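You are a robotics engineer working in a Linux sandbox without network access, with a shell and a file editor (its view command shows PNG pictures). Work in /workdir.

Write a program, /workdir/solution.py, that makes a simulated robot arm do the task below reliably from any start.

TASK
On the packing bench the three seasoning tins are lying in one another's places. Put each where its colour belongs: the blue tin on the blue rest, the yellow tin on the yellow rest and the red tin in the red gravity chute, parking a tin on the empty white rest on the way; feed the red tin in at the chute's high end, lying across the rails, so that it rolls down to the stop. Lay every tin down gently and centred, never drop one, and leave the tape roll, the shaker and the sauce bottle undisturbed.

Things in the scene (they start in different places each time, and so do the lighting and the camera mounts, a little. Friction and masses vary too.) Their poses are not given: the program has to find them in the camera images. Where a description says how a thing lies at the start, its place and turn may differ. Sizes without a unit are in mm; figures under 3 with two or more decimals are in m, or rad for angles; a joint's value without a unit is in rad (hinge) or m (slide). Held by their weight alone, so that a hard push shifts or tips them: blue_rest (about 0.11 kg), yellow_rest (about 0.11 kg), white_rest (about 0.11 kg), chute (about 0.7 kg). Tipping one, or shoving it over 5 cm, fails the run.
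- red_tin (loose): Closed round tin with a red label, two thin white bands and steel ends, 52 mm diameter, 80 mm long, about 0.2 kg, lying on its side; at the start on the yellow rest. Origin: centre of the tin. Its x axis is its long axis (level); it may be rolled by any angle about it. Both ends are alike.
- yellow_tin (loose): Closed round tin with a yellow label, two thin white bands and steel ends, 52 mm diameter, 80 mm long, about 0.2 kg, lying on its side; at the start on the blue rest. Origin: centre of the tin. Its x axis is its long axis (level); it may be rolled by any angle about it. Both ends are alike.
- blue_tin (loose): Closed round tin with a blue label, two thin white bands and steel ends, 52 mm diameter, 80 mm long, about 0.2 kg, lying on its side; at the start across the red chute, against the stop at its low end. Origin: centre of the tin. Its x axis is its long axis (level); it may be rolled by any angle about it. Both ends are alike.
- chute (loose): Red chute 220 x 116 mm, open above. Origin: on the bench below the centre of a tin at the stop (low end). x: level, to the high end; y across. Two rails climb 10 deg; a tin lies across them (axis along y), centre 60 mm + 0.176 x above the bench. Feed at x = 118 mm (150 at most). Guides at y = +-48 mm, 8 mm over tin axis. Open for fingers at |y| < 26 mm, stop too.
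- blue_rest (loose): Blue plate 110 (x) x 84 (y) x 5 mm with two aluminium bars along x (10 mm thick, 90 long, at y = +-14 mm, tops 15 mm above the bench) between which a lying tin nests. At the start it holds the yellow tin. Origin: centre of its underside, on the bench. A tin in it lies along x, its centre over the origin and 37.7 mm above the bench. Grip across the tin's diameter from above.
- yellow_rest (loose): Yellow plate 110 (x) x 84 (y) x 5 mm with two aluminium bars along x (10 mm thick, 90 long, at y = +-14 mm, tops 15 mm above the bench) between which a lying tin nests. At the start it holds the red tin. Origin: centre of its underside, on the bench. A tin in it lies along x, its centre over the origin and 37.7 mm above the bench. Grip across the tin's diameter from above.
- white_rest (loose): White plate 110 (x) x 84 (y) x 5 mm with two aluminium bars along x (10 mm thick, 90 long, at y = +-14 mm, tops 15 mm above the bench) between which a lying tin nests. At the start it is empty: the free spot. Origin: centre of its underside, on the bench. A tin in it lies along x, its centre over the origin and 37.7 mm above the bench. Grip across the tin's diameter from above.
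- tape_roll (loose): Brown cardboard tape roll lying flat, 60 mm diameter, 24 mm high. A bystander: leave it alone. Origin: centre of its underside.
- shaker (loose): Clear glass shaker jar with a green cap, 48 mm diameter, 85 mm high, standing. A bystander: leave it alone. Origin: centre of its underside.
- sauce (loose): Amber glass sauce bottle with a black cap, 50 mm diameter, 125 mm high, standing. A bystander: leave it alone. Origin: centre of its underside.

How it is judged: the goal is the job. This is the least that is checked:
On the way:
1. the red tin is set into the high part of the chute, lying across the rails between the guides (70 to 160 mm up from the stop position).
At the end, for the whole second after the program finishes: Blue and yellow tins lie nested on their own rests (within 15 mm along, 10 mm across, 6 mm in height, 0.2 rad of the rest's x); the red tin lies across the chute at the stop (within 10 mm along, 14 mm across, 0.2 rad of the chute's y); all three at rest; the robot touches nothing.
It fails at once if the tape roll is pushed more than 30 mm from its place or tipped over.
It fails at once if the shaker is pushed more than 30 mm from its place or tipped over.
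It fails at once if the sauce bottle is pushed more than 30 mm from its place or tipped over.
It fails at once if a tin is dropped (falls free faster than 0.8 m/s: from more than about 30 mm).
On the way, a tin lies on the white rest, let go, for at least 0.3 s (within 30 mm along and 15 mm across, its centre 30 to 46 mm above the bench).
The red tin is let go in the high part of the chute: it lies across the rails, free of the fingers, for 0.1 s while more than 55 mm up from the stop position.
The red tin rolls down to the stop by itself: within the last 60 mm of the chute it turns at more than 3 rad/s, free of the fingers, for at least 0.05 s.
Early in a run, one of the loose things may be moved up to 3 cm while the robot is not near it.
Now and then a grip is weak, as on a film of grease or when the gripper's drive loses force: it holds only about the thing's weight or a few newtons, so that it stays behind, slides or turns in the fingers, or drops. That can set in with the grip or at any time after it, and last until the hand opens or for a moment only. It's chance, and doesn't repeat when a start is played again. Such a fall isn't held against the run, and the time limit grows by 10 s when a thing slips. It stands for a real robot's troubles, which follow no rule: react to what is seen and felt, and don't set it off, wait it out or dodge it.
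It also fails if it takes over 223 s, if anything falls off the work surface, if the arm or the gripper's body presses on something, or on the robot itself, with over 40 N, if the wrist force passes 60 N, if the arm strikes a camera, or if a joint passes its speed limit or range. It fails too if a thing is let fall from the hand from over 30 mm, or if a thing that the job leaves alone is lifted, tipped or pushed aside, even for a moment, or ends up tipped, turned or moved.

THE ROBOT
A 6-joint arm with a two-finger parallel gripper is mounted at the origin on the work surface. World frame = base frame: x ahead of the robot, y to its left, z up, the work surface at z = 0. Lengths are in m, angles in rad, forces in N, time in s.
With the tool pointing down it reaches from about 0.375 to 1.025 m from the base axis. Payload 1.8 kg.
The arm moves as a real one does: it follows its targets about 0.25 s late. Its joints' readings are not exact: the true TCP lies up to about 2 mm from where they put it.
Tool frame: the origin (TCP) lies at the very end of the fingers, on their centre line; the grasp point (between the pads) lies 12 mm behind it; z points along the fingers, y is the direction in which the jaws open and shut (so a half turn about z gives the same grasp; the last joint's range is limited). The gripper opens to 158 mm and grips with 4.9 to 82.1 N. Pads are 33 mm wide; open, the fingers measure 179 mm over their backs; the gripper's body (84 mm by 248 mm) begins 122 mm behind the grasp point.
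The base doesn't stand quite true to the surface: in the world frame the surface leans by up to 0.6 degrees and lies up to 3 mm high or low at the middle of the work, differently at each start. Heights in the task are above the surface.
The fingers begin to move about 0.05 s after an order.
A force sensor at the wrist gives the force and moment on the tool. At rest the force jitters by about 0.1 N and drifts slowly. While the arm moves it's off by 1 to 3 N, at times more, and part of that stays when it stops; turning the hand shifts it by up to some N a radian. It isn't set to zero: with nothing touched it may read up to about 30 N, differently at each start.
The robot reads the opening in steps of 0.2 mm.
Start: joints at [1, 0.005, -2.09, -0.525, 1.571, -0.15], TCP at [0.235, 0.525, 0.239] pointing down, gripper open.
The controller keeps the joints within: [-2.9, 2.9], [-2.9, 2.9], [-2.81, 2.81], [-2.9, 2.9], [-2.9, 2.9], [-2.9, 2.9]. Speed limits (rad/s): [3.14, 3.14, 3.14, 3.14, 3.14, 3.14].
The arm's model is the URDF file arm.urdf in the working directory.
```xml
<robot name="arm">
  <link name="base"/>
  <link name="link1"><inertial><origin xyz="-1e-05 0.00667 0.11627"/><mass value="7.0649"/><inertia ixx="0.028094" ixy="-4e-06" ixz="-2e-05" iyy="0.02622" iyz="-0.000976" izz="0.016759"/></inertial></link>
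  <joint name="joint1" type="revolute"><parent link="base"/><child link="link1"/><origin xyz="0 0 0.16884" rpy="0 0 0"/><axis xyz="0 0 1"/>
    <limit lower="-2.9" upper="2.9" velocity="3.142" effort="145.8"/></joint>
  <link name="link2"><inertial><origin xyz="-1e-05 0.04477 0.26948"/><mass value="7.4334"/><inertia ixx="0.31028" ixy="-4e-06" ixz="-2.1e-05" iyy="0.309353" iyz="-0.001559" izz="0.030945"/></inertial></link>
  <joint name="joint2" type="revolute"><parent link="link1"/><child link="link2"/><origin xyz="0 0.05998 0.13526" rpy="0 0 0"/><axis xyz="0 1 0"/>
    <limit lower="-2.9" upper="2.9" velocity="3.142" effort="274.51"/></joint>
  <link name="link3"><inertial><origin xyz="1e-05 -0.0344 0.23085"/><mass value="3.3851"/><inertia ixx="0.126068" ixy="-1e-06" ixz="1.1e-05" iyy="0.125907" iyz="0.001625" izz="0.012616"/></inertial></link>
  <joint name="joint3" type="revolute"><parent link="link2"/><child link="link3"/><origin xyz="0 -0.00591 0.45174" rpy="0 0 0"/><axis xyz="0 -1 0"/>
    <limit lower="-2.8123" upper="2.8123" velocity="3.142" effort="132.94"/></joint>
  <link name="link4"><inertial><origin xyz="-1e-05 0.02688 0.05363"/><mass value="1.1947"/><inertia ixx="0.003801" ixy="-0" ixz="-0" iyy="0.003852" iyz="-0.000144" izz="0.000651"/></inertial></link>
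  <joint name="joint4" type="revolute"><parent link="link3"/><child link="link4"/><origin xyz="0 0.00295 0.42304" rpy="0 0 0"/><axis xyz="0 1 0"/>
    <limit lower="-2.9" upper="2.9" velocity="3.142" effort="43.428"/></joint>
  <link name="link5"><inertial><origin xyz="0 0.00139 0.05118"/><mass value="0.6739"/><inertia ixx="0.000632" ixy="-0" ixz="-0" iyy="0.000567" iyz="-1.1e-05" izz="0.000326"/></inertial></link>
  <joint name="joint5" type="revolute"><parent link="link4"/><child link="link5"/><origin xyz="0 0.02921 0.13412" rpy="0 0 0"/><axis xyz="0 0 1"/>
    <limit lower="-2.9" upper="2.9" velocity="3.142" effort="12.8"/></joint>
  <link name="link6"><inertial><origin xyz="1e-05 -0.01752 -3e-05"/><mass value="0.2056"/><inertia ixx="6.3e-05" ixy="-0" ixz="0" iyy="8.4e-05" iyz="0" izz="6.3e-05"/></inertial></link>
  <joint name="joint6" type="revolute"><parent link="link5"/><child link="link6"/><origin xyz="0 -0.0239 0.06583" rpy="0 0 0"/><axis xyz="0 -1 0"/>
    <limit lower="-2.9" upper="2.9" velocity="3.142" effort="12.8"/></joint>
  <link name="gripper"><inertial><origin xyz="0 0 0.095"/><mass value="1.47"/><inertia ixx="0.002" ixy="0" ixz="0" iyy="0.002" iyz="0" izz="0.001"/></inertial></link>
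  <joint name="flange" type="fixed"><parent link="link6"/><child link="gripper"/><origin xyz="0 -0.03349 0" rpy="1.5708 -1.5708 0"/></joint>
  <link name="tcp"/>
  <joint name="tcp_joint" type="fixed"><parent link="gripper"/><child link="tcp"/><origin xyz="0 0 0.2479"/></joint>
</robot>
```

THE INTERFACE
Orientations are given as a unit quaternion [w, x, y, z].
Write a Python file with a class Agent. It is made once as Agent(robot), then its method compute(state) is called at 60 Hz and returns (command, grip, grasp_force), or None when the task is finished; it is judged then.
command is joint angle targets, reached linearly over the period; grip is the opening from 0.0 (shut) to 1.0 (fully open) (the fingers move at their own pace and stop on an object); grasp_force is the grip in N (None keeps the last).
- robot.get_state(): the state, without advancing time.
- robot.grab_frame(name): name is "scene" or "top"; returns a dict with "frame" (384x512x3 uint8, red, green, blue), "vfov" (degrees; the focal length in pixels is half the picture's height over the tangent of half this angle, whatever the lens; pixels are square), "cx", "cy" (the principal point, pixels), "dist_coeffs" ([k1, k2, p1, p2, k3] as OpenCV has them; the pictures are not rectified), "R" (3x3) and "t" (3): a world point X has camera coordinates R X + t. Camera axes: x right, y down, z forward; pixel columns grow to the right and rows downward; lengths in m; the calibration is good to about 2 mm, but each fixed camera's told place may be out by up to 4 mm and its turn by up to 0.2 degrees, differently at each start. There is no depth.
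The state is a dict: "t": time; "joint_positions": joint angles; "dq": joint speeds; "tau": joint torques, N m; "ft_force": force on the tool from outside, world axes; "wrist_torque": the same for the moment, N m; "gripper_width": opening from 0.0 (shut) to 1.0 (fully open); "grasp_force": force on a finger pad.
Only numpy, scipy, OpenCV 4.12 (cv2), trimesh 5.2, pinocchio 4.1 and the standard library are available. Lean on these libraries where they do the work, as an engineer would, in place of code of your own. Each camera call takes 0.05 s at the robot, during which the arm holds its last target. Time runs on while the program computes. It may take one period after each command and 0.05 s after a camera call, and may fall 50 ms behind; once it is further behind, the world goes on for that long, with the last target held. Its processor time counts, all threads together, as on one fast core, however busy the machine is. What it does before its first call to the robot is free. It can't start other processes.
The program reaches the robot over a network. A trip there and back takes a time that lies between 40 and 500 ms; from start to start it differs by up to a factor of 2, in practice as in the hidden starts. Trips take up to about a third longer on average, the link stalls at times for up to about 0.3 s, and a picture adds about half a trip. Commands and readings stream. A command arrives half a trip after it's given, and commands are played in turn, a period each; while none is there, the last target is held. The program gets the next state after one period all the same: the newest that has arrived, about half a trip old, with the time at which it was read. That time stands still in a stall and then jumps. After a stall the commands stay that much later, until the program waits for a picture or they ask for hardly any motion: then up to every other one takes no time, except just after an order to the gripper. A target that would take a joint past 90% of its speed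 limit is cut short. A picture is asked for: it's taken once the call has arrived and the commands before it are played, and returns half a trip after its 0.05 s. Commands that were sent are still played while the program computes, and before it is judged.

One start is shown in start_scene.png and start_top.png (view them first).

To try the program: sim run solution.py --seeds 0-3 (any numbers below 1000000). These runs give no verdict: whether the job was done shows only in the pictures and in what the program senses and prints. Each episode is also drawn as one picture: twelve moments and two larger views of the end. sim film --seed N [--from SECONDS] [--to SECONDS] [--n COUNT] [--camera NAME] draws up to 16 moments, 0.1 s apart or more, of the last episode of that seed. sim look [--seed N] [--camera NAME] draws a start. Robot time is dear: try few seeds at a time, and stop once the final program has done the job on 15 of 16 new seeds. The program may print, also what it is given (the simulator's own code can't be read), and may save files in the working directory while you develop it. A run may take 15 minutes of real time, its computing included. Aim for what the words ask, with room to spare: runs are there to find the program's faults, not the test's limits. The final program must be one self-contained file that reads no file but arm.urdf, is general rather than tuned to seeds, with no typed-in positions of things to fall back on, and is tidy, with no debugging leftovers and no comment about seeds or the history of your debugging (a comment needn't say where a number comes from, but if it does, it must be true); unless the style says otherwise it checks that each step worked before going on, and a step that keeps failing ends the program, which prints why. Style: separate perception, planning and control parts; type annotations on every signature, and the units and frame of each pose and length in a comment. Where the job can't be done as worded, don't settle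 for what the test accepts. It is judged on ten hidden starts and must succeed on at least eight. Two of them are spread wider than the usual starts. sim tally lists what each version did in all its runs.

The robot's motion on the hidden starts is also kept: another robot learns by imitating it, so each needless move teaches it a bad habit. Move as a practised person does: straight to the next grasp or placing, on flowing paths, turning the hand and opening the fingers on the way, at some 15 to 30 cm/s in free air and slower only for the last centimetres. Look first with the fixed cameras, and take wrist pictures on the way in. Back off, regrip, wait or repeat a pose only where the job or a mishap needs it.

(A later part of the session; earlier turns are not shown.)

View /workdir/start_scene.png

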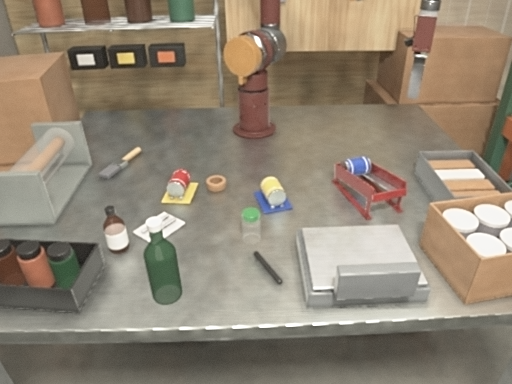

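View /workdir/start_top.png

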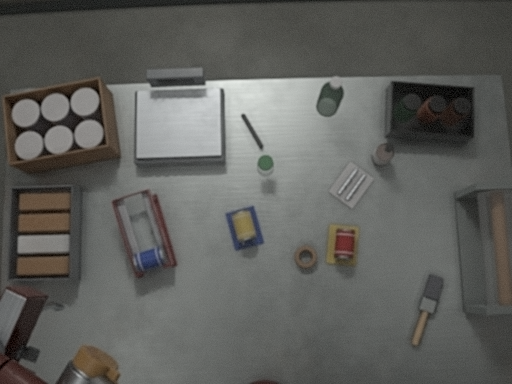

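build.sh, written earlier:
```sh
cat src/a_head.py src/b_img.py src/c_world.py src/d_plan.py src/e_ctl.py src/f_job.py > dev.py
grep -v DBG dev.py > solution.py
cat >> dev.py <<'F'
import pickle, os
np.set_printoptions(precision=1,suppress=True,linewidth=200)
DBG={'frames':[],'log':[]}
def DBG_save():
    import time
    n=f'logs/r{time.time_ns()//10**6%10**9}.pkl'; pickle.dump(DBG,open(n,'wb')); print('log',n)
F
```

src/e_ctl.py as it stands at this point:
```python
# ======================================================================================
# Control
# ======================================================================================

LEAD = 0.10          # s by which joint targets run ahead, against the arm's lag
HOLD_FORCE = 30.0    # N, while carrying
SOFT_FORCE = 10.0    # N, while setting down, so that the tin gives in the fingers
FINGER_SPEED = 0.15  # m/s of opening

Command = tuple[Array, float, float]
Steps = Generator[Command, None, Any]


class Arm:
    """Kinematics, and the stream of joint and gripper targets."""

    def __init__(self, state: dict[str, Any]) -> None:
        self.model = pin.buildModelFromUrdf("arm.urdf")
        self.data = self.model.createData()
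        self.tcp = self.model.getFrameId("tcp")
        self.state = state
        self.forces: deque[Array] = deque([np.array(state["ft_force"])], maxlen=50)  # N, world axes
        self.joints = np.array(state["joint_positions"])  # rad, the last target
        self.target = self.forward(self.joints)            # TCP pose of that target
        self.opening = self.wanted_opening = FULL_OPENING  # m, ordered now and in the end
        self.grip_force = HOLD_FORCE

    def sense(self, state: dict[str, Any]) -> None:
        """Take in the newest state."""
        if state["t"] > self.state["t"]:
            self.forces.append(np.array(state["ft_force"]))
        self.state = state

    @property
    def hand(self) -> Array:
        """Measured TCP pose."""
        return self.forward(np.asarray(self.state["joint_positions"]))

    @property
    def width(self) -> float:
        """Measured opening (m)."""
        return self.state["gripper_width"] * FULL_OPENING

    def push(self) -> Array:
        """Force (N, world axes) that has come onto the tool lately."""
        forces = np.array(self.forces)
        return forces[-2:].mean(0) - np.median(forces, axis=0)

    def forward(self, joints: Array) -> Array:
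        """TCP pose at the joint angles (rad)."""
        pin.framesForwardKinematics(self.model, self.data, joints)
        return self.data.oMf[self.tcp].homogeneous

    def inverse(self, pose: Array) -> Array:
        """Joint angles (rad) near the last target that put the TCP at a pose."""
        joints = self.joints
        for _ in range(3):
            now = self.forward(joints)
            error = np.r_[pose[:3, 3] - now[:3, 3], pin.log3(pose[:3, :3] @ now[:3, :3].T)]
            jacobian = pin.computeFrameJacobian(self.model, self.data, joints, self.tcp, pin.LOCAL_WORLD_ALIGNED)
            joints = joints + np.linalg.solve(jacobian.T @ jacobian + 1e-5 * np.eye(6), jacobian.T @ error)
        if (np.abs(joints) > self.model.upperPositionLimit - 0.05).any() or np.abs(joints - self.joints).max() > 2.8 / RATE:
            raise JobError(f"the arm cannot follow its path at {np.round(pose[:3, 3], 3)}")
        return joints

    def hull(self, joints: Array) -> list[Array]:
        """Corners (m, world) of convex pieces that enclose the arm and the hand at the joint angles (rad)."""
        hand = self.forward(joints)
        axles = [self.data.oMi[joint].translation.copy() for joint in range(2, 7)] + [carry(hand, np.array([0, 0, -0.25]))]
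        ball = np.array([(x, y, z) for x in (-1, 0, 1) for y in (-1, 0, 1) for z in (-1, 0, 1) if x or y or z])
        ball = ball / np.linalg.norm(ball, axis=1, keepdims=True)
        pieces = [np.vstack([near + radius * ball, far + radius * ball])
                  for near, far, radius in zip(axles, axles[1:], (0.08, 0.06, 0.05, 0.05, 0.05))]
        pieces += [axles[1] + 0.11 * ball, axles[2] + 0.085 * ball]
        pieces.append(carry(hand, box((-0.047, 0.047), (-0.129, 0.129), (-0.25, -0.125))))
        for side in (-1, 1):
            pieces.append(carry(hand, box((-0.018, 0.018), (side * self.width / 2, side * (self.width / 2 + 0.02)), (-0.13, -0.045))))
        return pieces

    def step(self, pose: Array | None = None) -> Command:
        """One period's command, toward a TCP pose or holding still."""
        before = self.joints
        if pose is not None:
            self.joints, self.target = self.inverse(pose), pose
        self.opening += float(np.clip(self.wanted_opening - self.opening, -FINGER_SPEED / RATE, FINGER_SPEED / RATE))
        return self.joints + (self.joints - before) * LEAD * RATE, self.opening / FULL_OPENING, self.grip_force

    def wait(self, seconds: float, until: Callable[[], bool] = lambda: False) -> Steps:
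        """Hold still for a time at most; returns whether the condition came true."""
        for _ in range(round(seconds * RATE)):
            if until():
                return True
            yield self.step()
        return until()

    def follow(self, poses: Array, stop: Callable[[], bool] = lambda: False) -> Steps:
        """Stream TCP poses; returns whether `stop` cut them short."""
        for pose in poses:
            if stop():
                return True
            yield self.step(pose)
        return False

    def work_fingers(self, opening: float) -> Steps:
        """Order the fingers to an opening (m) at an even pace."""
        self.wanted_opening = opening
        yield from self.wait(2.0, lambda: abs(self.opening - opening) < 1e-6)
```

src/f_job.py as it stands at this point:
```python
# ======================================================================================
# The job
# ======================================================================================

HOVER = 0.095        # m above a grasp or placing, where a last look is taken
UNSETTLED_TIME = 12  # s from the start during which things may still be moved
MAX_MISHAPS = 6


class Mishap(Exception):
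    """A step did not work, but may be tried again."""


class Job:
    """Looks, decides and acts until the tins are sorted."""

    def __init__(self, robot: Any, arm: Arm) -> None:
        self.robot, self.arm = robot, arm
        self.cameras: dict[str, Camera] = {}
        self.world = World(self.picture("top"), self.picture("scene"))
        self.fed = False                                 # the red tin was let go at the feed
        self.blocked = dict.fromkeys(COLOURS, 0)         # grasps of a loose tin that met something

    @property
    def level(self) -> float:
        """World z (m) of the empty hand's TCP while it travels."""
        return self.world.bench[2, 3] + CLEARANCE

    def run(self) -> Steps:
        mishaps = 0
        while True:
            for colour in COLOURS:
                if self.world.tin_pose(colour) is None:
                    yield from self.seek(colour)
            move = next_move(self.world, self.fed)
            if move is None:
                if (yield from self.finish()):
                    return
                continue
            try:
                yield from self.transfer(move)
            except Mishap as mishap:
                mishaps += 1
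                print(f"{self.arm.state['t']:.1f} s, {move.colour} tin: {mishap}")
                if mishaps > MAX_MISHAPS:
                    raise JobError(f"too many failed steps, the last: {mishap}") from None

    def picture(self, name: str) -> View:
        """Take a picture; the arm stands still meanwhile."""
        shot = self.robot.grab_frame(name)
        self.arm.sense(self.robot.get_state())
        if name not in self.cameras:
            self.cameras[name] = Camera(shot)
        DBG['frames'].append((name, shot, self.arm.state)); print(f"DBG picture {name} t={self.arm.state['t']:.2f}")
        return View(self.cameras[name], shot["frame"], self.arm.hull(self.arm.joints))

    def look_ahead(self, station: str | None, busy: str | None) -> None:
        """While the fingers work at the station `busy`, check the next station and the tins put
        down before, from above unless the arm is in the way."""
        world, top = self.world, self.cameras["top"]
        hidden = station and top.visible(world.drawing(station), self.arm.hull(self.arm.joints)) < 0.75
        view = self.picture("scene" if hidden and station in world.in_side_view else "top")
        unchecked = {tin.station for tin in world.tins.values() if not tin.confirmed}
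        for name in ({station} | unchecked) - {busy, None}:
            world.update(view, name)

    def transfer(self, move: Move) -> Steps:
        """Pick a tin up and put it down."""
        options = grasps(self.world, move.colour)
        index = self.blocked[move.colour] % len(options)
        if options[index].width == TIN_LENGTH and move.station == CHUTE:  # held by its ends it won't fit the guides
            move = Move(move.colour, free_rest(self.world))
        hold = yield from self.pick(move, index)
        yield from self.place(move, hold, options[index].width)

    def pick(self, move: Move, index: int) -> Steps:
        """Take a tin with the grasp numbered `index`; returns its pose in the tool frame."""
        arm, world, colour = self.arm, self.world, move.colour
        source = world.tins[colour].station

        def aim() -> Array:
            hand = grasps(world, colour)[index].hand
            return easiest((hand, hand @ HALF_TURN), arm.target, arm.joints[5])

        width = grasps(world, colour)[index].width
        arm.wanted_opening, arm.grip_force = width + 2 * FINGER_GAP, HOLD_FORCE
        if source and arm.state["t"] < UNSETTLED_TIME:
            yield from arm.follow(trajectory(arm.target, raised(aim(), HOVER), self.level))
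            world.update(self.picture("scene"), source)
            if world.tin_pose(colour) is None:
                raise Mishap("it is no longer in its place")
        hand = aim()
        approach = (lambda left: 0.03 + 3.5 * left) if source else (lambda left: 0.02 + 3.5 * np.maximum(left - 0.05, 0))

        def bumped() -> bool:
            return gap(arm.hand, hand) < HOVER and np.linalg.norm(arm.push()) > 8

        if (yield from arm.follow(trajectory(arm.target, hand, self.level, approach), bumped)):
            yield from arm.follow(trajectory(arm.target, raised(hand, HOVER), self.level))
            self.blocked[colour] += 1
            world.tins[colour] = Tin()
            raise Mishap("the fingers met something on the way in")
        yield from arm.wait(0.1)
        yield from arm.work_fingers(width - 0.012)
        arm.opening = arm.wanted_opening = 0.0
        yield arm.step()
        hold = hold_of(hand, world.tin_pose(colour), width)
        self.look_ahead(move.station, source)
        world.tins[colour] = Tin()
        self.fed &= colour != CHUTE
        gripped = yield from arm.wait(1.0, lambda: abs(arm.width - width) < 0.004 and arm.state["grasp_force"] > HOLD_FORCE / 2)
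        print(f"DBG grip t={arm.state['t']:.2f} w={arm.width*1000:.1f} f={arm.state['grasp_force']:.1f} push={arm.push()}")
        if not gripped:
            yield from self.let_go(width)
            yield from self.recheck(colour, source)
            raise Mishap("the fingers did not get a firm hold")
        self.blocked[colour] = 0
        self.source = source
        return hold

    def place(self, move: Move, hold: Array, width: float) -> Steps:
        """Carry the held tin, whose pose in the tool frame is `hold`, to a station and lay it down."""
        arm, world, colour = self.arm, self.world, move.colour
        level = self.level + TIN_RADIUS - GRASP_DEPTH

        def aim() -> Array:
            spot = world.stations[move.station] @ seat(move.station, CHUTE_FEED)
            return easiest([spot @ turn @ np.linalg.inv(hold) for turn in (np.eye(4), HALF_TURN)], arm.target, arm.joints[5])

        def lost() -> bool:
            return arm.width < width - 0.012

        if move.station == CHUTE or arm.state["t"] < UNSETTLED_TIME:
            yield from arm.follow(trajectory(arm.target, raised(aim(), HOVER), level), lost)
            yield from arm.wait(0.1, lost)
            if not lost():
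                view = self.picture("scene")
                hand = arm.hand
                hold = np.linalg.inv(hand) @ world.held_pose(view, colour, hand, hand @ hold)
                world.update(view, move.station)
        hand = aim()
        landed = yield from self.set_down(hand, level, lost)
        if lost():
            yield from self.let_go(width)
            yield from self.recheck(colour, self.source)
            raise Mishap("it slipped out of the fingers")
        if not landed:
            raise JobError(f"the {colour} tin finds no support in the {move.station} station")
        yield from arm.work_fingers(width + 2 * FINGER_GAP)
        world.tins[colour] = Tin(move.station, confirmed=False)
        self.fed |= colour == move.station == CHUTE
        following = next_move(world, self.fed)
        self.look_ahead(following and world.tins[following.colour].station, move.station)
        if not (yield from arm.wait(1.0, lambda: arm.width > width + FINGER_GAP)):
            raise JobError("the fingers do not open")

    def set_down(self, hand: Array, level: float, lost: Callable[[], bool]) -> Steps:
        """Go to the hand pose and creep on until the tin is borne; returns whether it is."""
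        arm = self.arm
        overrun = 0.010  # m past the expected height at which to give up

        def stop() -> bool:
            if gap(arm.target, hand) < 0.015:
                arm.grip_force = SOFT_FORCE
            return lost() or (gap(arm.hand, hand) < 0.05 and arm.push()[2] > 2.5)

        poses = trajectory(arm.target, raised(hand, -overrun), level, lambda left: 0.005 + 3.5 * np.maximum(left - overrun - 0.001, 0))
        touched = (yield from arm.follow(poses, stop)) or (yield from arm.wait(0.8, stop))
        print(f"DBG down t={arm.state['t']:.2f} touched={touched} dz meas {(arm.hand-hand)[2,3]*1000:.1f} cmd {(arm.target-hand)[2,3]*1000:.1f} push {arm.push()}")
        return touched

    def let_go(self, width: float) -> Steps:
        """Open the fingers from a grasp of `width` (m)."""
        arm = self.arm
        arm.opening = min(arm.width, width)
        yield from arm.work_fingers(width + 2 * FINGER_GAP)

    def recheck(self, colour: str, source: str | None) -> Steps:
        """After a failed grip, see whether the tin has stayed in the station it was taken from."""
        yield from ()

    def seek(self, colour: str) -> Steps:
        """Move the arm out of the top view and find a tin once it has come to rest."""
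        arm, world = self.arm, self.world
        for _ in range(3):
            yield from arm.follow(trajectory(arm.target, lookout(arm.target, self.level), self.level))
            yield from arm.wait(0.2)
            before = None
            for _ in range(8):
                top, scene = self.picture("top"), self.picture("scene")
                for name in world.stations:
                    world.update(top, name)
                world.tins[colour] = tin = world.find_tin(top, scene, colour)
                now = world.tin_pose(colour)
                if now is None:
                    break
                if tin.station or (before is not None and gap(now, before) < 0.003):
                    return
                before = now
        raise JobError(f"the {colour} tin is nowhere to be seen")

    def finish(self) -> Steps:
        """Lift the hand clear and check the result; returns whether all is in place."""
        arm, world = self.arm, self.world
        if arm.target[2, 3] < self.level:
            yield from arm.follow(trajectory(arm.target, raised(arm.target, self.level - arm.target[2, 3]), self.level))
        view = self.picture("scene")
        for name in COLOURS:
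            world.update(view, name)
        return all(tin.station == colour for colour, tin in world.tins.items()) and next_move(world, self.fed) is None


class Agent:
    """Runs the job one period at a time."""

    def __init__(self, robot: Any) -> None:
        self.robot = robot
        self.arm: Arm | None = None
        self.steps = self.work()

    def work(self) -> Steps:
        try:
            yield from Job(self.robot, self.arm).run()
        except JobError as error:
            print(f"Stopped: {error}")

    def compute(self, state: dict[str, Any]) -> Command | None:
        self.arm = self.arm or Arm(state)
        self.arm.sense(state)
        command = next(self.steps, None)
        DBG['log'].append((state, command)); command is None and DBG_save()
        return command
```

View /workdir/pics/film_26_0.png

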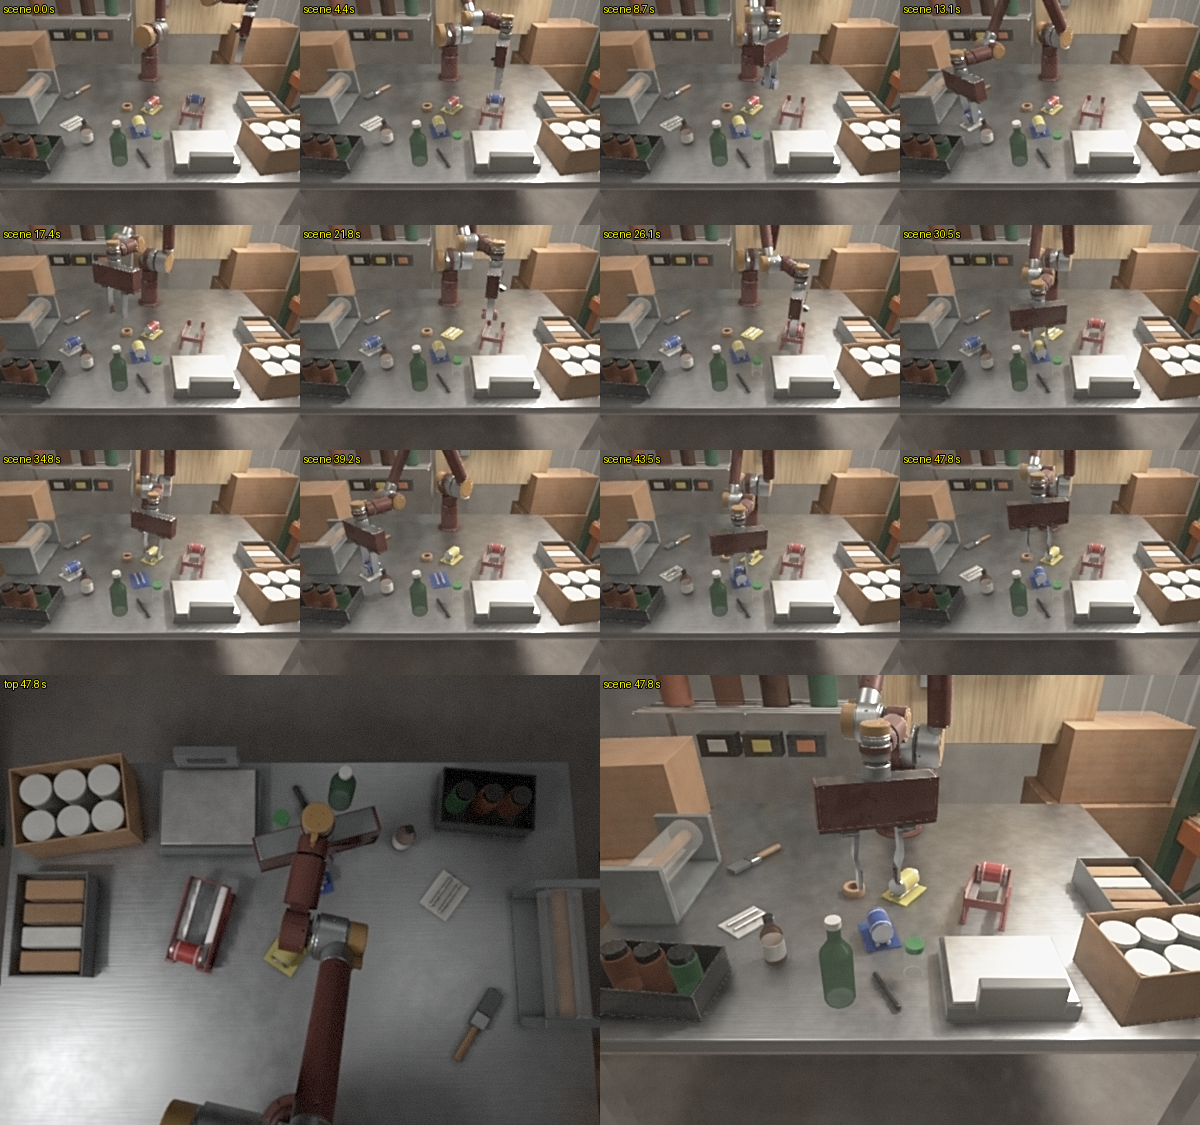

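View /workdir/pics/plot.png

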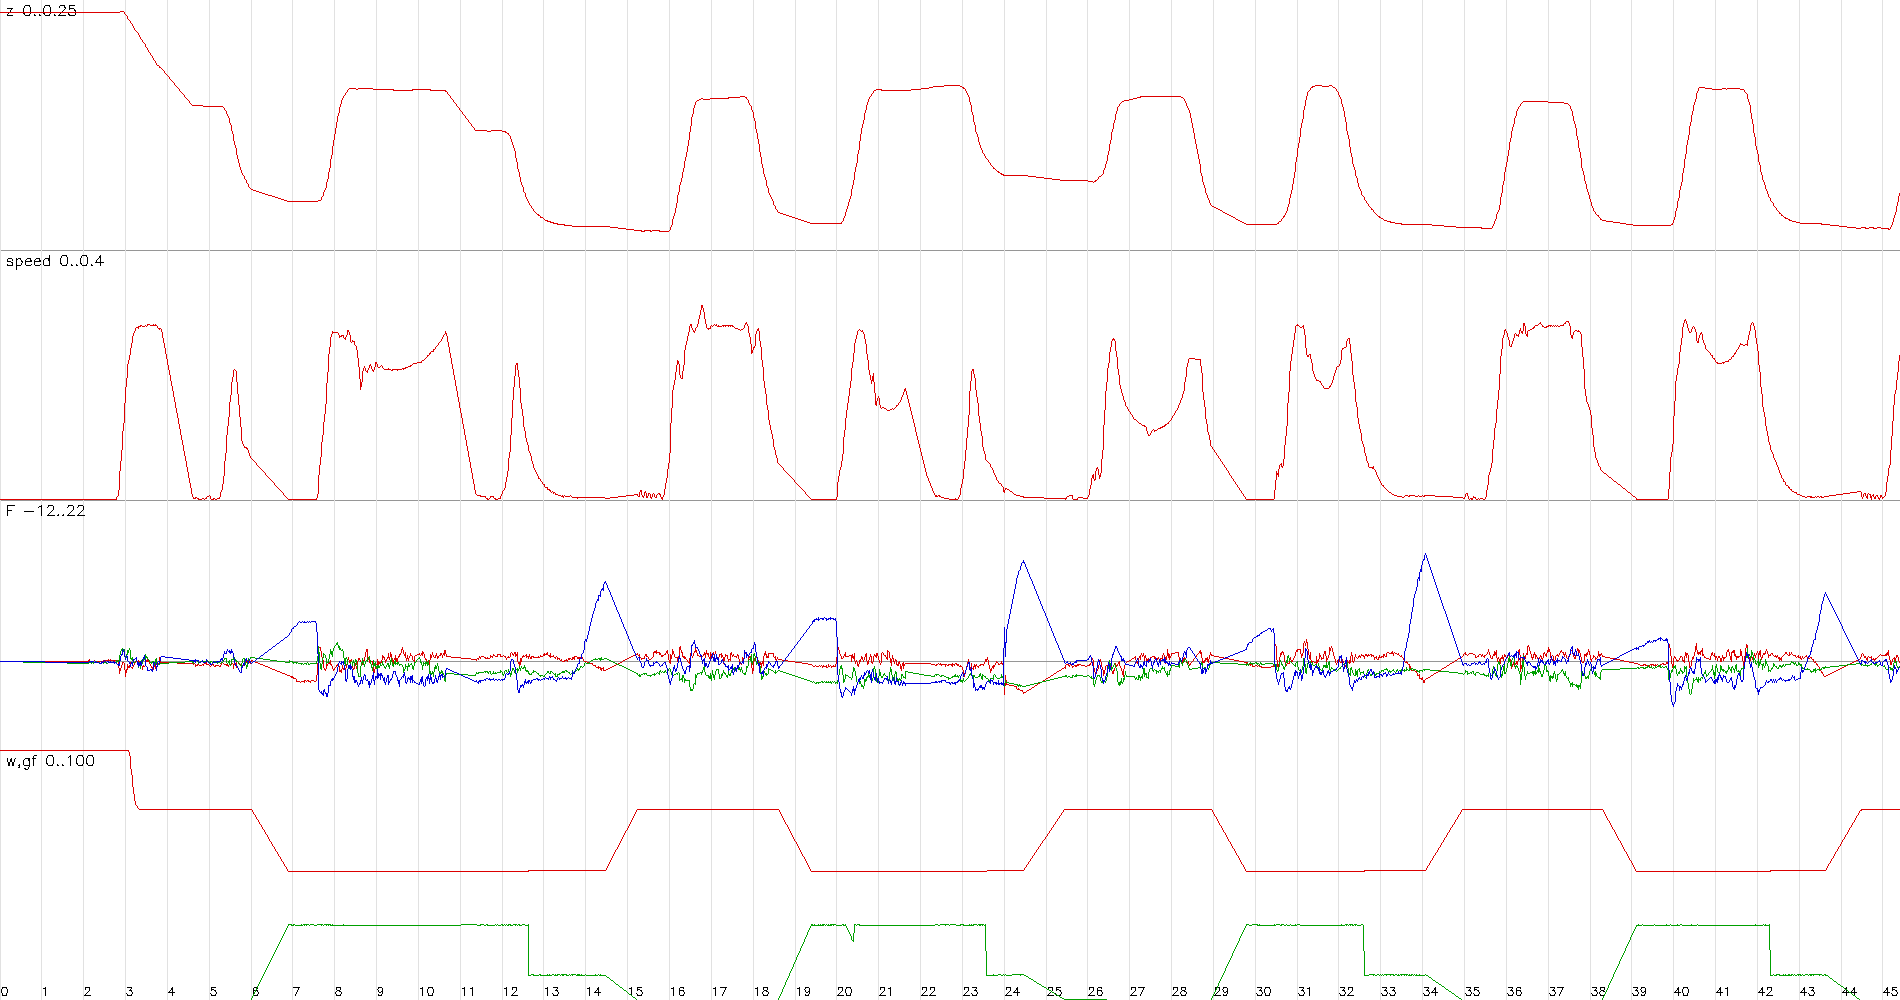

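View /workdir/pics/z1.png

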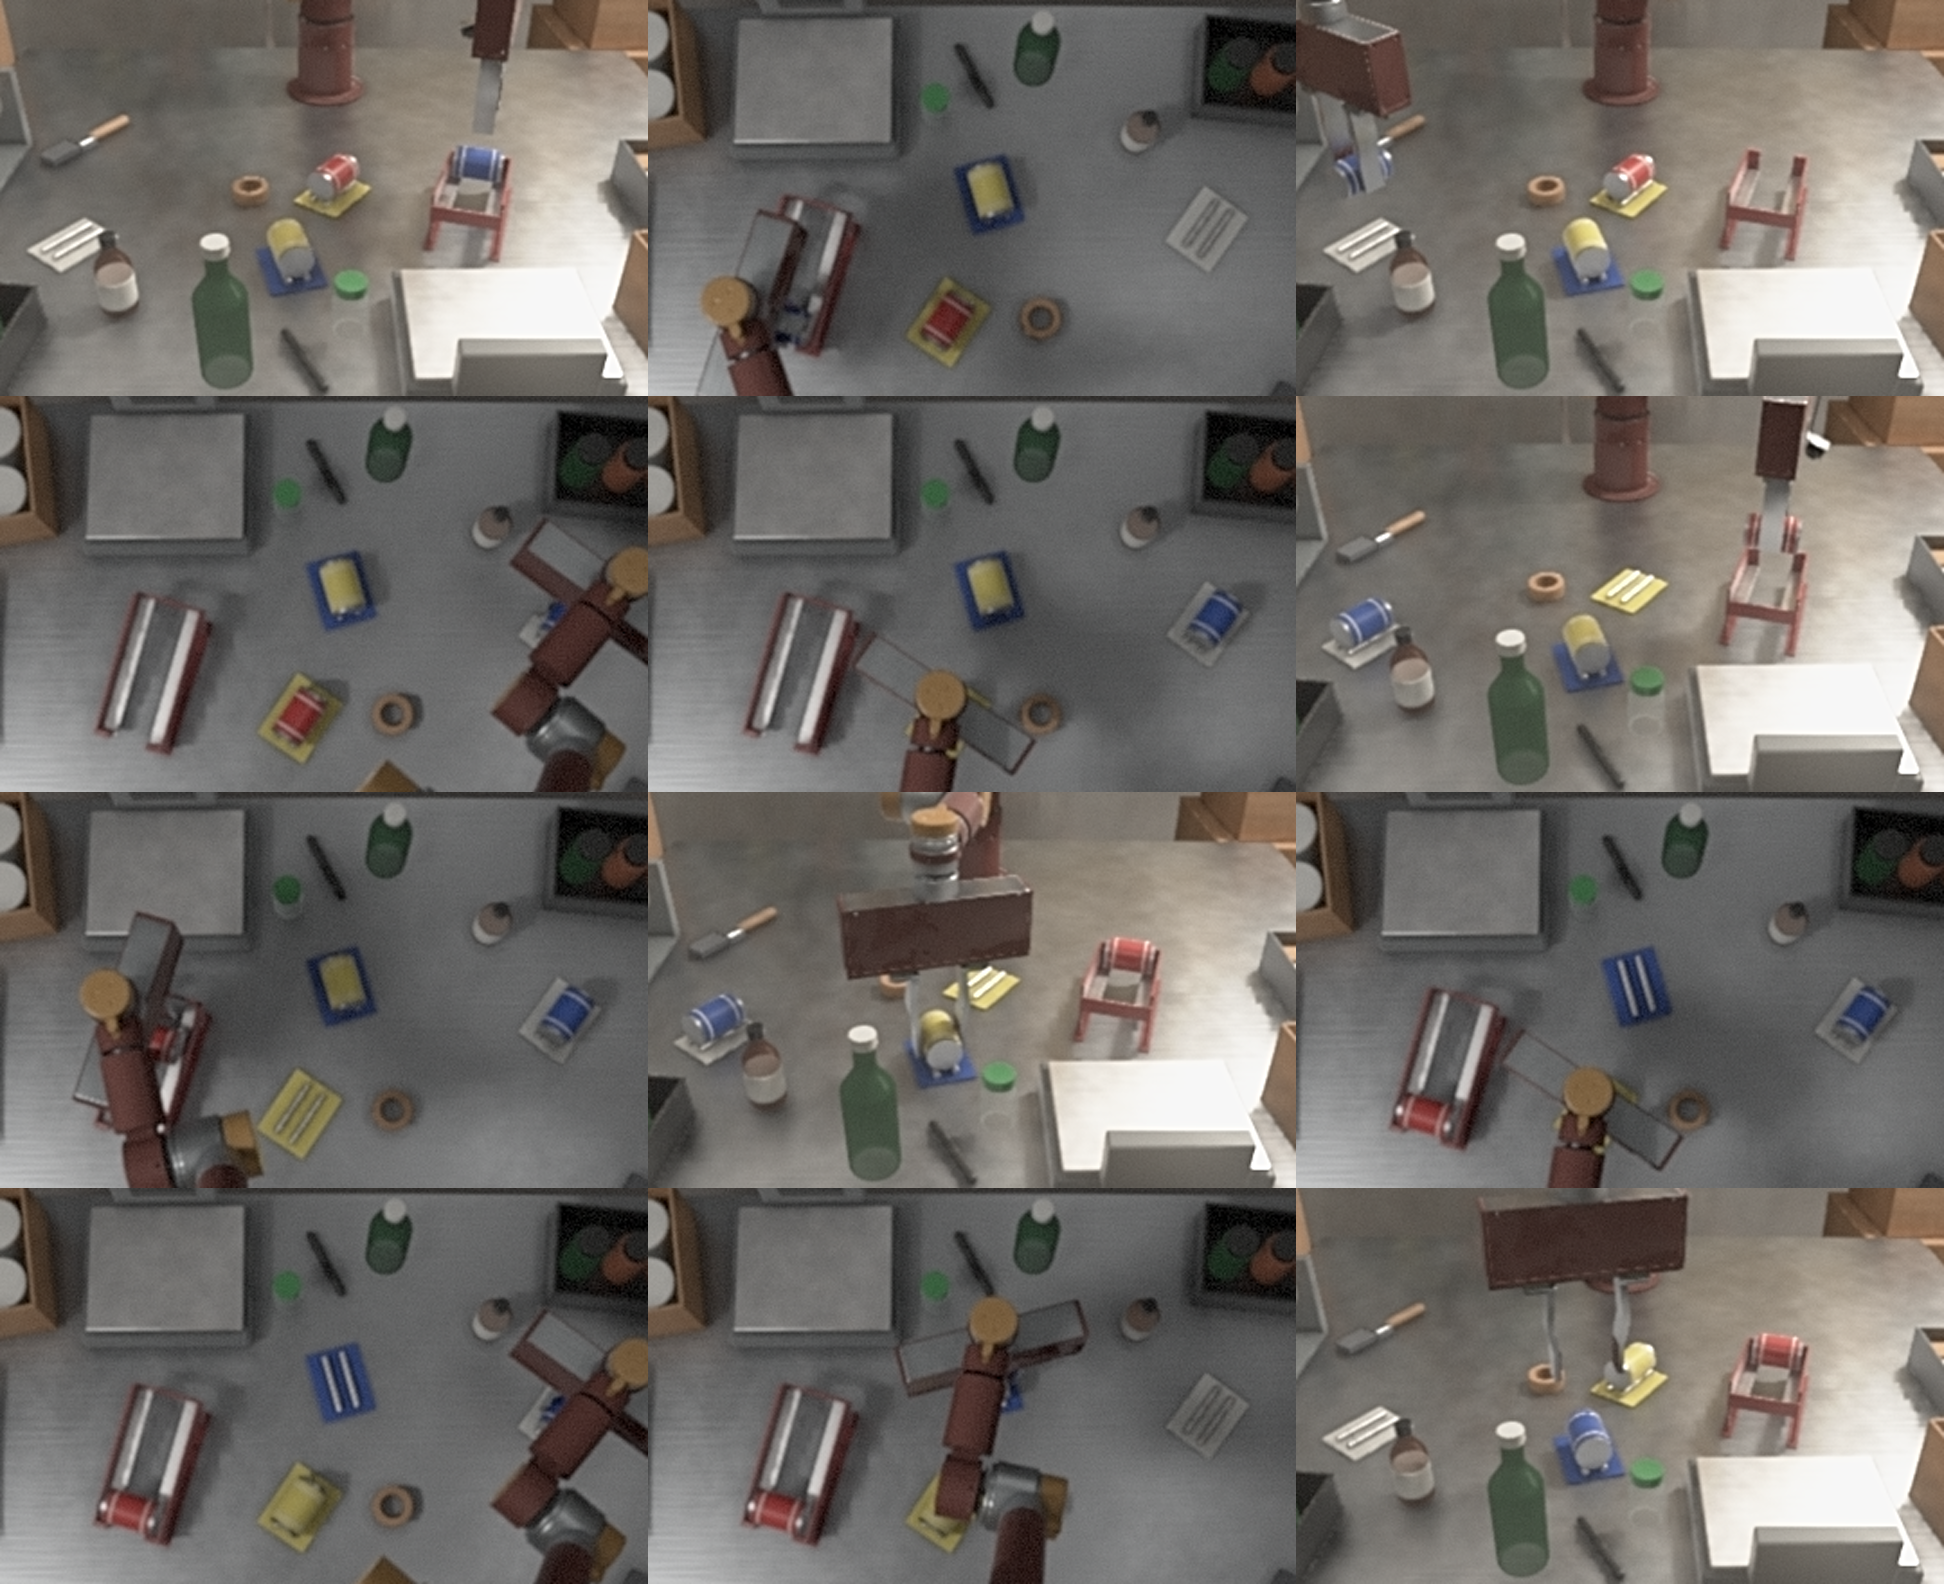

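```bash
cd /workdir; python - <<'E'
s=open('src/e_ctl.py').read()
s=s.replace('''FINGER_SPEED = 0.15  # m/s of opening
''','''SQUEEZE = 0.005      # m by which the fingers are ordered inside a tin, so that they stay apart if it drops
''')
s=s.replace('''        self.opening = self.wanted_opening = FULL_OPENING  # m, ordered now and in the end
''','''        self.opening = FULL_OPENING                        # m, as ordered
''')
s=s.replace('''        self.opening += float(np.clip(self.wanted_opening - self.opening, -FINGER_SPEED / RATE, FINGER_SPEED / RATE))
''','')
a=s.index("    def follow(")
s=s[:a]+'''    def follow(self, poses: Array, stop: Callable[[], bool] = lambda: False) -> Steps:
        """Stream TCP poses; returns whether `stop` cut them short."""
        for pose in poses:
            if stop():
                return True
            yield self.step(pose)
        return False


'''
open('src/e_ctl.py','w').write(s)
s=open('src/f_job.py').read()
s=s.replace("arm.wanted_opening, arm.grip_force =","arm.opening, arm.grip_force =")
s=s.replace('''        yield from arm.wait(0.1)
        yield from arm.work_fingers(width - 0.012)
        arm.opening = arm.wanted_opening = 0.0
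''','''        yield from arm.wait(0.15)
        arm.opening = width - SQUEEZE
''')
s=s.replace("abs(arm.width - width) < 0.004","abs(arm.width - width) < SQUEEZE / 2")
s=s.replace("return arm.width < width - 0.012","return arm.width < width - 0.7 * SQUEEZE")
s=s.replace('''                hold = np.linalg.inv(hand) @ world.held_pose(view, colour, hand, hand @ hold)
''','''                if move.station == CHUTE:
                    hold = np.linalg.inv(hand) @ world.held_pose(view, colour, hand, hand @ hold)
''')
s=s.replace("HOVER = 0.095 ","HOVER = 0.105 ")
s=s.replace("yield from arm.work_fingers(width + 2 * FINGER_GAP)\n        world","yield from self.let_go(width)\n        world")
s=s.replace('''        arm.opening = min(arm.width, width)
        yield from arm.work_fingers(width + 2 * FINGER_GAP)
''','''        arm.opening = width + 2 * FINGER_GAP
        yield arm.step()
''')
s=s.replace('''            if gap(arm.target, hand) < 0.015:
                arm.grip_force = SOFT_FORCE
            return lost() or (gap(arm.hand, hand) < 0.05 and arm.push()[2] > 2.5)
''','''            if gap(arm.target, hand) < 0.05:
                arm.grip_force = SOFT_FORCE
            left = gap(arm.hand, hand)
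            return lost() or (left < 0.06 and arm.push()[2] > (1.5 if left < 0.012 else 4.0))
''')
s=s.replace("0.005 + 3.5 * np.maximum(left - overrun - 0.001, 0)","0.005 + 4 * np.maximum(left - overrun - 0.002, 0)")
open('src/f_job.py','w').write(s)
E
sh build.sh; sim run dev.py --seeds 1-4 | grep -vE "find|picture|align"
```

```text
seed 1: ran (42.34 s, 1.22 s of it while the program computed)
  peaks (forces smoothed over 0.04 s; joint_speed as a share of its limit): {'wrist_N': 14.35, 'joint_speed': 0.46}
  printed:
    DBG update red top=False score 0.80 shift [-0.1 -0.5] moved=False
    DBG   blue presence 1.16 offset -2.4
    DBG update white top=True score 0.59 shift [-0.   0.3] moved=False
    DBG   refined [-0.   0.3]
    DBG grip t=6.76 w=51.6 f=30.0 push=[-0.6 -0.4  0.1]
    DBG update white top=False score 0.65 shift [ 1.9 -1.9] moved=False
    DBG down t=12.86 touched=True dz meas 1.0 cmd -2.9 push [-0.5  0.   1.6]
    DBG update white top=True score 0.92 shift [-3.3 -0.7] moved=False
    DBG   refined [ 0.  -0.1]
    DBG   blue presence 1.19 offset -3.5
    DBG update red top=True score 0.52 shift [-5.8 -2.7] moved=False
    DBG   refined [-4.2 -2.1]
    DBG grip t=16.77 w=51.6 f=30.0 push=[ 0.   0.2 -0.8]
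    DBG held red [ -3.5   2.1 -69. ] misfit 0.30
    DBG update red top=False score 0.75 shift [ 1.7 -1.2] moved=False
    DBG down t=23.05 touched=True dz meas 0.3 cmd -3.3 push [-1.2 -0.1  1.9]
    DBG update blue top=True score 0.83 shift [-0.3 -0.1] moved=False
    DBG   refined [-0.4  0. ]
    DBG   yellow presence 1.18 offset 0.6
    DBG update red top=True score 0.53 shift [0.8 1.3] moved=False
    DBG   refined [1.  0.8]
    DBG   red presence 1.31 offset 3.4
    DBG update yellow top=True score 0.98 shift [-1.1  3.7] moved=False
    DBG   refined [-1.   3.6]
    DBG grip t=27.42 w=51.6 f=30.0 push=[-0.6 -0.2  1.4]
    DBG down t=30.84 touched=True dz meas 2.7 cmd -1.1 push [-0.1 -0.3  2. ]
    DBG update white top=True score 0.92 shift [-0.2  0.4] moved=False
    DBG   refined [-0.  0.]
    DBG   blue presence 1.18 offset -3.2
    DBG update blue top=True score 0.94 shift [-0.   2.3] moved=False
    DBG   refined [0.1 2.3]
    DBG grip t=34.62 w=51.6 f=30.0 push=[-0.  -0.5 -1.1]
    DBG down t=38.17 touched=True dz meas 2.6 cmd -1.4 push [-0.4  0.   1.6]
    DBG update yellow top=True score 0.98 shift [-0.4  0.1] moved=False
    DBG   refined [0.2 0.2]
    DBG   yellow presence 1.02 offset 1.3
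    DBG update red top=False score 0.82 shift [-0.4 -1. ] moved=False
    DBG   red presence 1.12 offset 3.4
    DBG update yellow top=False score 0.97 shift [2.2 1.4] moved=False
    DBG   yellow presence 1.08 offset 1.3
    DBG update blue top=False score 0.91 shift [2.5 0.9] moved=False
    DBG   blue presence 1.15 offset 0.0
    log logs/r219175979.pkl
seed 2: ran (49.11 s, 1.38 s of it while the program computed)
  peaks (forces smoothed over 0.04 s; joint_speed as a share of its limit): {'wrist_N': 11.12, 'joint_speed': 0.41}
  printed:
    DBG update red top=False score 0.89 shift [-3.7  0.2] moved=False
    DBG   blue presence 1.08 offset 0.4
    DBG update white top=True score 0.76 shift [-0.3 -0.1] moved=False
    DBG   refined [-0.3 -0.1]
    DBG grip t=5.77 w=51.6 f=30.1 push=[-0.4  0.2  0.5]
    DBG update white top=False score 0.75 shift [ 0.7 -1.4] moved=False
    DBG down t=11.12 touched=True dz meas -0.3 cmd -3.2 push [-0.1 -0.4  1.7]
    DBG update yellow top=True score 0.84 shift [0.4 0.1] moved=False
    DBG   refined [-0.1  0. ]
    DBG   red presence 1.12 offset -3.6
    DBG update yellow top=False score 0.90 shift [1.3 2.3] moved=False
    DBG   red presence 1.15 offset -3.6
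    DBG update white top=True score 0.91 shift [ 0.3 -0.3] moved=False
    DBG   refined [ 0.1 -0.5]
    DBG   blue presence 1.05 offset 0.2
    DBG update red top=True score 0.81 shift [-0.4 -0.4] moved=False
    DBG   refined [-0.5 -1. ]
    DBG grip t=16.10 w=51.6 f=30.0 push=[0.  0.  0.5]
    DBG down t=16.94 touched=True dz meas -19.7 cmd 90.0 push [-0.4 -0.2 -3.1]
    17.0 s, red tin: it slipped out of the fingers
    DBG update red top=True score 0.39 shift [ 1.2 -0. ] moved=False
    DBG   refined [-1.8 -1.3]
    DBG update yellow top=True score 0.16 shift [-3.5  4.7] moved=False
    DBG   refined [0. 0.]
    DBG update blue top=True score 0.82 shift [-0.1  0.1] moved=False
    DBG   refined [ 0.1 -0. ]
    DBG   yellow presence 1.08 offset 0.0
    DBG update red top=True score 0.82 shift [2.4 0.7] moved=False
    DBG   refined [1.4 1.5]
    DBG grip t=24.07 w=51.6 f=30.1 push=[-0.4 -0.1  0.9]
    DBG held red [  2.3  -1.6 -10.2] misfit 0.28
    DBG update red top=False score 0.89 shift [-4.   1.2] moved=False
    DBG down t=30.00 touched=True dz meas 2.2 cmd -0.9 push [-1.1 -0.3  1.8]
    DBG update blue top=True score 0.82 shift [-0.1  0.3] moved=False
    DBG   refined [0.4 0.1]
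    DBG   yellow presence 1.09 offset -0.0
    DBG update yellow top=False score 0.92 shift [4.3 4.8] moved=False
    DBG update red top=False score 0.92 shift [-1.8  1.3] moved=False
    DBG   red presence 1.12 offset 0.0
    DBG grip t=34.47 w=51.6 f=30.0 push=[0.5 0.3 0.2]
    DBG down t=37.81 touched=True dz meas 0.7 cmd -2.7 push [-0.3  0.1  2.2]
    DBG update white top=True score 0.91 shift [-0.2  0.1] moved=False
    DBG   refined [-0.  0.]
    DBG   blue presence 1.05 offset 0.2
    DBG update red top=True score 0.86 shift [0.8 1.2] moved=False
    DBG   refined [0.6 1.7]
    DBG   red presence 1.23 offset 3.5
    DBG update blue top=False score 0.92 shift [4.2 3.6] moved=False
    DBG update yellow top=False score 0.96 shift [5.4 4.3] moved=False
    DBG   yellow presence 1.28 offset 0.0
    DBG grip t=41.82 w=51.6 f=30.1 push=[-0.3 -0.8 -0.1]
    DBG down t=45.38 touched=True dz meas 0.5 cmd -2.7 push [-0.5  0.3  1.7]
    DBG update red top=False score 0.91 shift [-2.3  0.4] moved=False
    DBG   red presence 1.14 offset 3.5
    DBG update yellow top=False score 0.95 shift [5.8 4.4] moved=False
    DBG   yellow presence 1.25 offset 0.0
    DBG update blue top=False score 0.95 shift [7.3 3.8] moved=False
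    DBG   blue presence 1.03 offset 0.0
    log logs/r219190127.pkl
seed 3: ran (41.97 s, 1.29 s of it while the program computed)
  peaks (forces smoothed over 0.04 s; joint_speed as a share of its limit): {'wrist_N': 10.32, 'joint_speed': 0.39}
  printed:
    DBG update red top=False score 0.89 shift [ 1.4 -0.1] moved=False
    DBG   blue presence 0.86 offset 1.0
    DBG update white top=True score 0.57 shift [0.1 0.1] moved=False
    DBG   refined [0.1 0.1]
    DBG grip t=5.40 w=51.6 f=30.0 push=[-0.4 -0.   0.3]
    DBG update white top=False score 0.72 shift [ 1.4 -0.7] moved=False
    DBG down t=9.82 touched=True dz meas 1.2 cmd -1.1 push [-1.1 -0.1  2.3]
    DBG update yellow top=True score 0.82 shift [0.1 0.5] moved=False
    DBG   refined [-0.1  0. ]
    DBG   red presence 1.08 offset -0.3
    DBG update yellow top=False score 0.86 shift [ 1.3 -0.3] moved=False
    DBG   red presence 0.93 offset -0.3
    DBG update white top=True score 0.89 shift [ 0.4 -2. ] moved=False
    DBG   refined [ 1.4 -0.9]
    DBG   blue presence 1.13 offset -0.8
    DBG update red top=True score 0.79 shift [-3.1 -0.7] moved=False
    DBG   refined [-2.3 -1.2]
    DBG grip t=15.12 w=51.6 f=30.0 push=[-0.4  0.1  0.8]
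    DBG held red [ -3.7   0.8 -23.4] misfit 0.49
    DBG update red top=False score 0.92 shift [ 3.  -0.9] moved=False
    DBG down t=20.87 touched=True dz meas 2.6 cmd -0.1 push [-0.5 -0.7  1.9]
    DBG update blue top=True score 0.81 shift [0.5 0.9] moved=False
    DBG   refined [0.1 0. ]
    DBG   yellow presence 1.03 offset -3.7
    DBG update red top=True score 0.86 shift [-1.8  0.8] moved=False
    DBG   refined [-1.7  1.4]
    DBG   red presence 1.09 offset -1.6
    DBG update yellow top=True score 0.82 shift [1.4 1.9] moved=False
    DBG   refined [-0.4 -0. ]
    DBG grip t=26.04 w=51.6 f=30.1 push=[-0.3  0.2 -0. ]
    DBG down t=28.92 touched=True dz meas 2.1 cmd -0.7 push [-0.8  0.5  1.7]
    DBG update white top=True score 0.90 shift [-0.2  0.2] moved=False
    DBG   refined [ 0.5 -0.3]
    DBG   blue presence 1.14 offset -0.9
    DBG update blue top=True score 0.88 shift [-0.6  0.1] moved=False
    DBG   refined [-0.5  0.6]
    DBG update yellow top=True score 0.96 shift [ 1.5 -0.5] moved=False
    DBG   refined [ 1.6 -0.6]
    DBG   yellow presence 1.08 offset -0.2
    DBG grip t=33.23 w=51.6 f=30.0 push=[0.1 0.3 0.8]
    DBG down t=38.48 touched=True dz meas -1.5 cmd -4.6 push [-0.5 -0.2  2. ]
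    DBG update red top=False score 0.84 shift [ 5.  -0.1] moved=False
    DBG   red presence 0.73 offset -1.6
    DBG update yellow top=False score 0.92 shift [1.2 0.3] moved=False
    DBG   yellow presence 1.03 offset -0.2
    DBG update blue top=False score 0.85 shift [10.5  7.5] moved=False
    DBG   blue presence 1.02 offset 0.0
    log logs/r219176590.pkl
seed 4: ran (42.16 s, 1.31 s of it while the program computed)
  peaks (forces smoothed over 0.04 s; joint_speed as a share of its limit): {'wrist_N': 12.5, 'joint_speed': 0.39}
  printed:
    DBG update red top=False score 0.91 shift [-3.4  1.3] moved=False
    DBG   blue presence 1.41 offset -0.2
    DBG update white top=True score 0.58 shift [ 0.2 -0.3] moved=False
    DBG   refined [ 0.2 -0.3]
    DBG grip t=6.17 w=51.6 f=26.6 push=[ 1.8 -1.6 -0.2]
    DBG down t=11.26 touched=True dz meas 2.5 cmd -0.5 push [-0.8  0.3  1.9]
    DBG update yellow top=True score 0.81 shift [-0.2  0.6] moved=False
    DBG   refined [-0.1  0. ]
    DBG   red presence 1.10 offset 0.6
    DBG update yellow top=False score 0.80 shift [-4.6 -0.9] moved=False
    DBG   red presence 1.08 offset 0.6
    DBG update red top=True score 0.88 shift [-7.6  0.8] moved=False
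    DBG   refined [-8.2  0.6]
    DBG update white top=True score 0.91 shift [-2.5  0.1] moved=False
    DBG   refined [0. 0.]
    DBG   blue presence 1.08 offset 2.1
    DBG grip t=16.23 w=51.6 f=30.0 push=[-0.5  0.2  0.4]
    DBG held red [  1.1   2.8 -15.1] misfit 0.25
    DBG update red top=False score 0.89 shift [-0.1  1. ] moved=False
    DBG down t=23.16 touched=True dz meas -3.0 cmd -5.7 push [-1.  -0.5  1.8]
    DBG update blue top=True score 0.62 shift [ 0.3 -1. ] moved=False
    DBG   refined [ 2.3 -0.7]
    DBG   yellow presence 1.08 offset -1.1
    DBG update red top=True score 0.69 shift [-1.2  1.5] moved=False
    DBG   refined [0.4 0.2]
    DBG   red presence 1.09 offset 2.3
    DBG update yellow top=True score 0.94 shift [-0.1 -1.7] moved=False
    DBG   refined [-0.1 -1.6]
    DBG grip t=27.02 w=51.6 f=30.0 push=[-0.3  0.3  0.4]
    DBG down t=30.92 touched=True dz meas 3.9 cmd 0.3 push [-1.   0.5  2. ]
    DBG update white top=True score 0.90 shift [-0.3  0. ] moved=False
    DBG   refined [0. 0.]
    DBG   blue presence 1.07 offset 2.0
    DBG update blue top=True score 0.92 shift [-3.8 -0.9] moved=False
    DBG   refined [-3.4 -0.5]
    DBG update yellow top=True score 0.96 shift [ 2.2 -2.1] moved=False
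    DBG   refined [ 2.2 -2. ]
    DBG   yellow presence 1.14 offset -2.1
    DBG grip t=34.86 w=51.6 f=27.1 push=[-0.8 -0.9  0.1]
    DBG down t=38.36 touched=True dz meas 0.7 cmd -2.9 push [0.  0.1 1.6]
    DBG update red top=False score 0.95 shift [-1.   0.4] moved=False
    DBG   red presence 1.38 offset 2.3
    DBG update yellow top=False score 0.77 shift [-5.  -0.6] moved=False
    DBG   yellow presence 1.02 offset -2.1
    DBG update blue top=False score 0.85 shift [-1.8 -0.6] moved=False
    DBG   blue presence 1.03 offset 0.0
    log logs/r219179495.pkl
4 run
```

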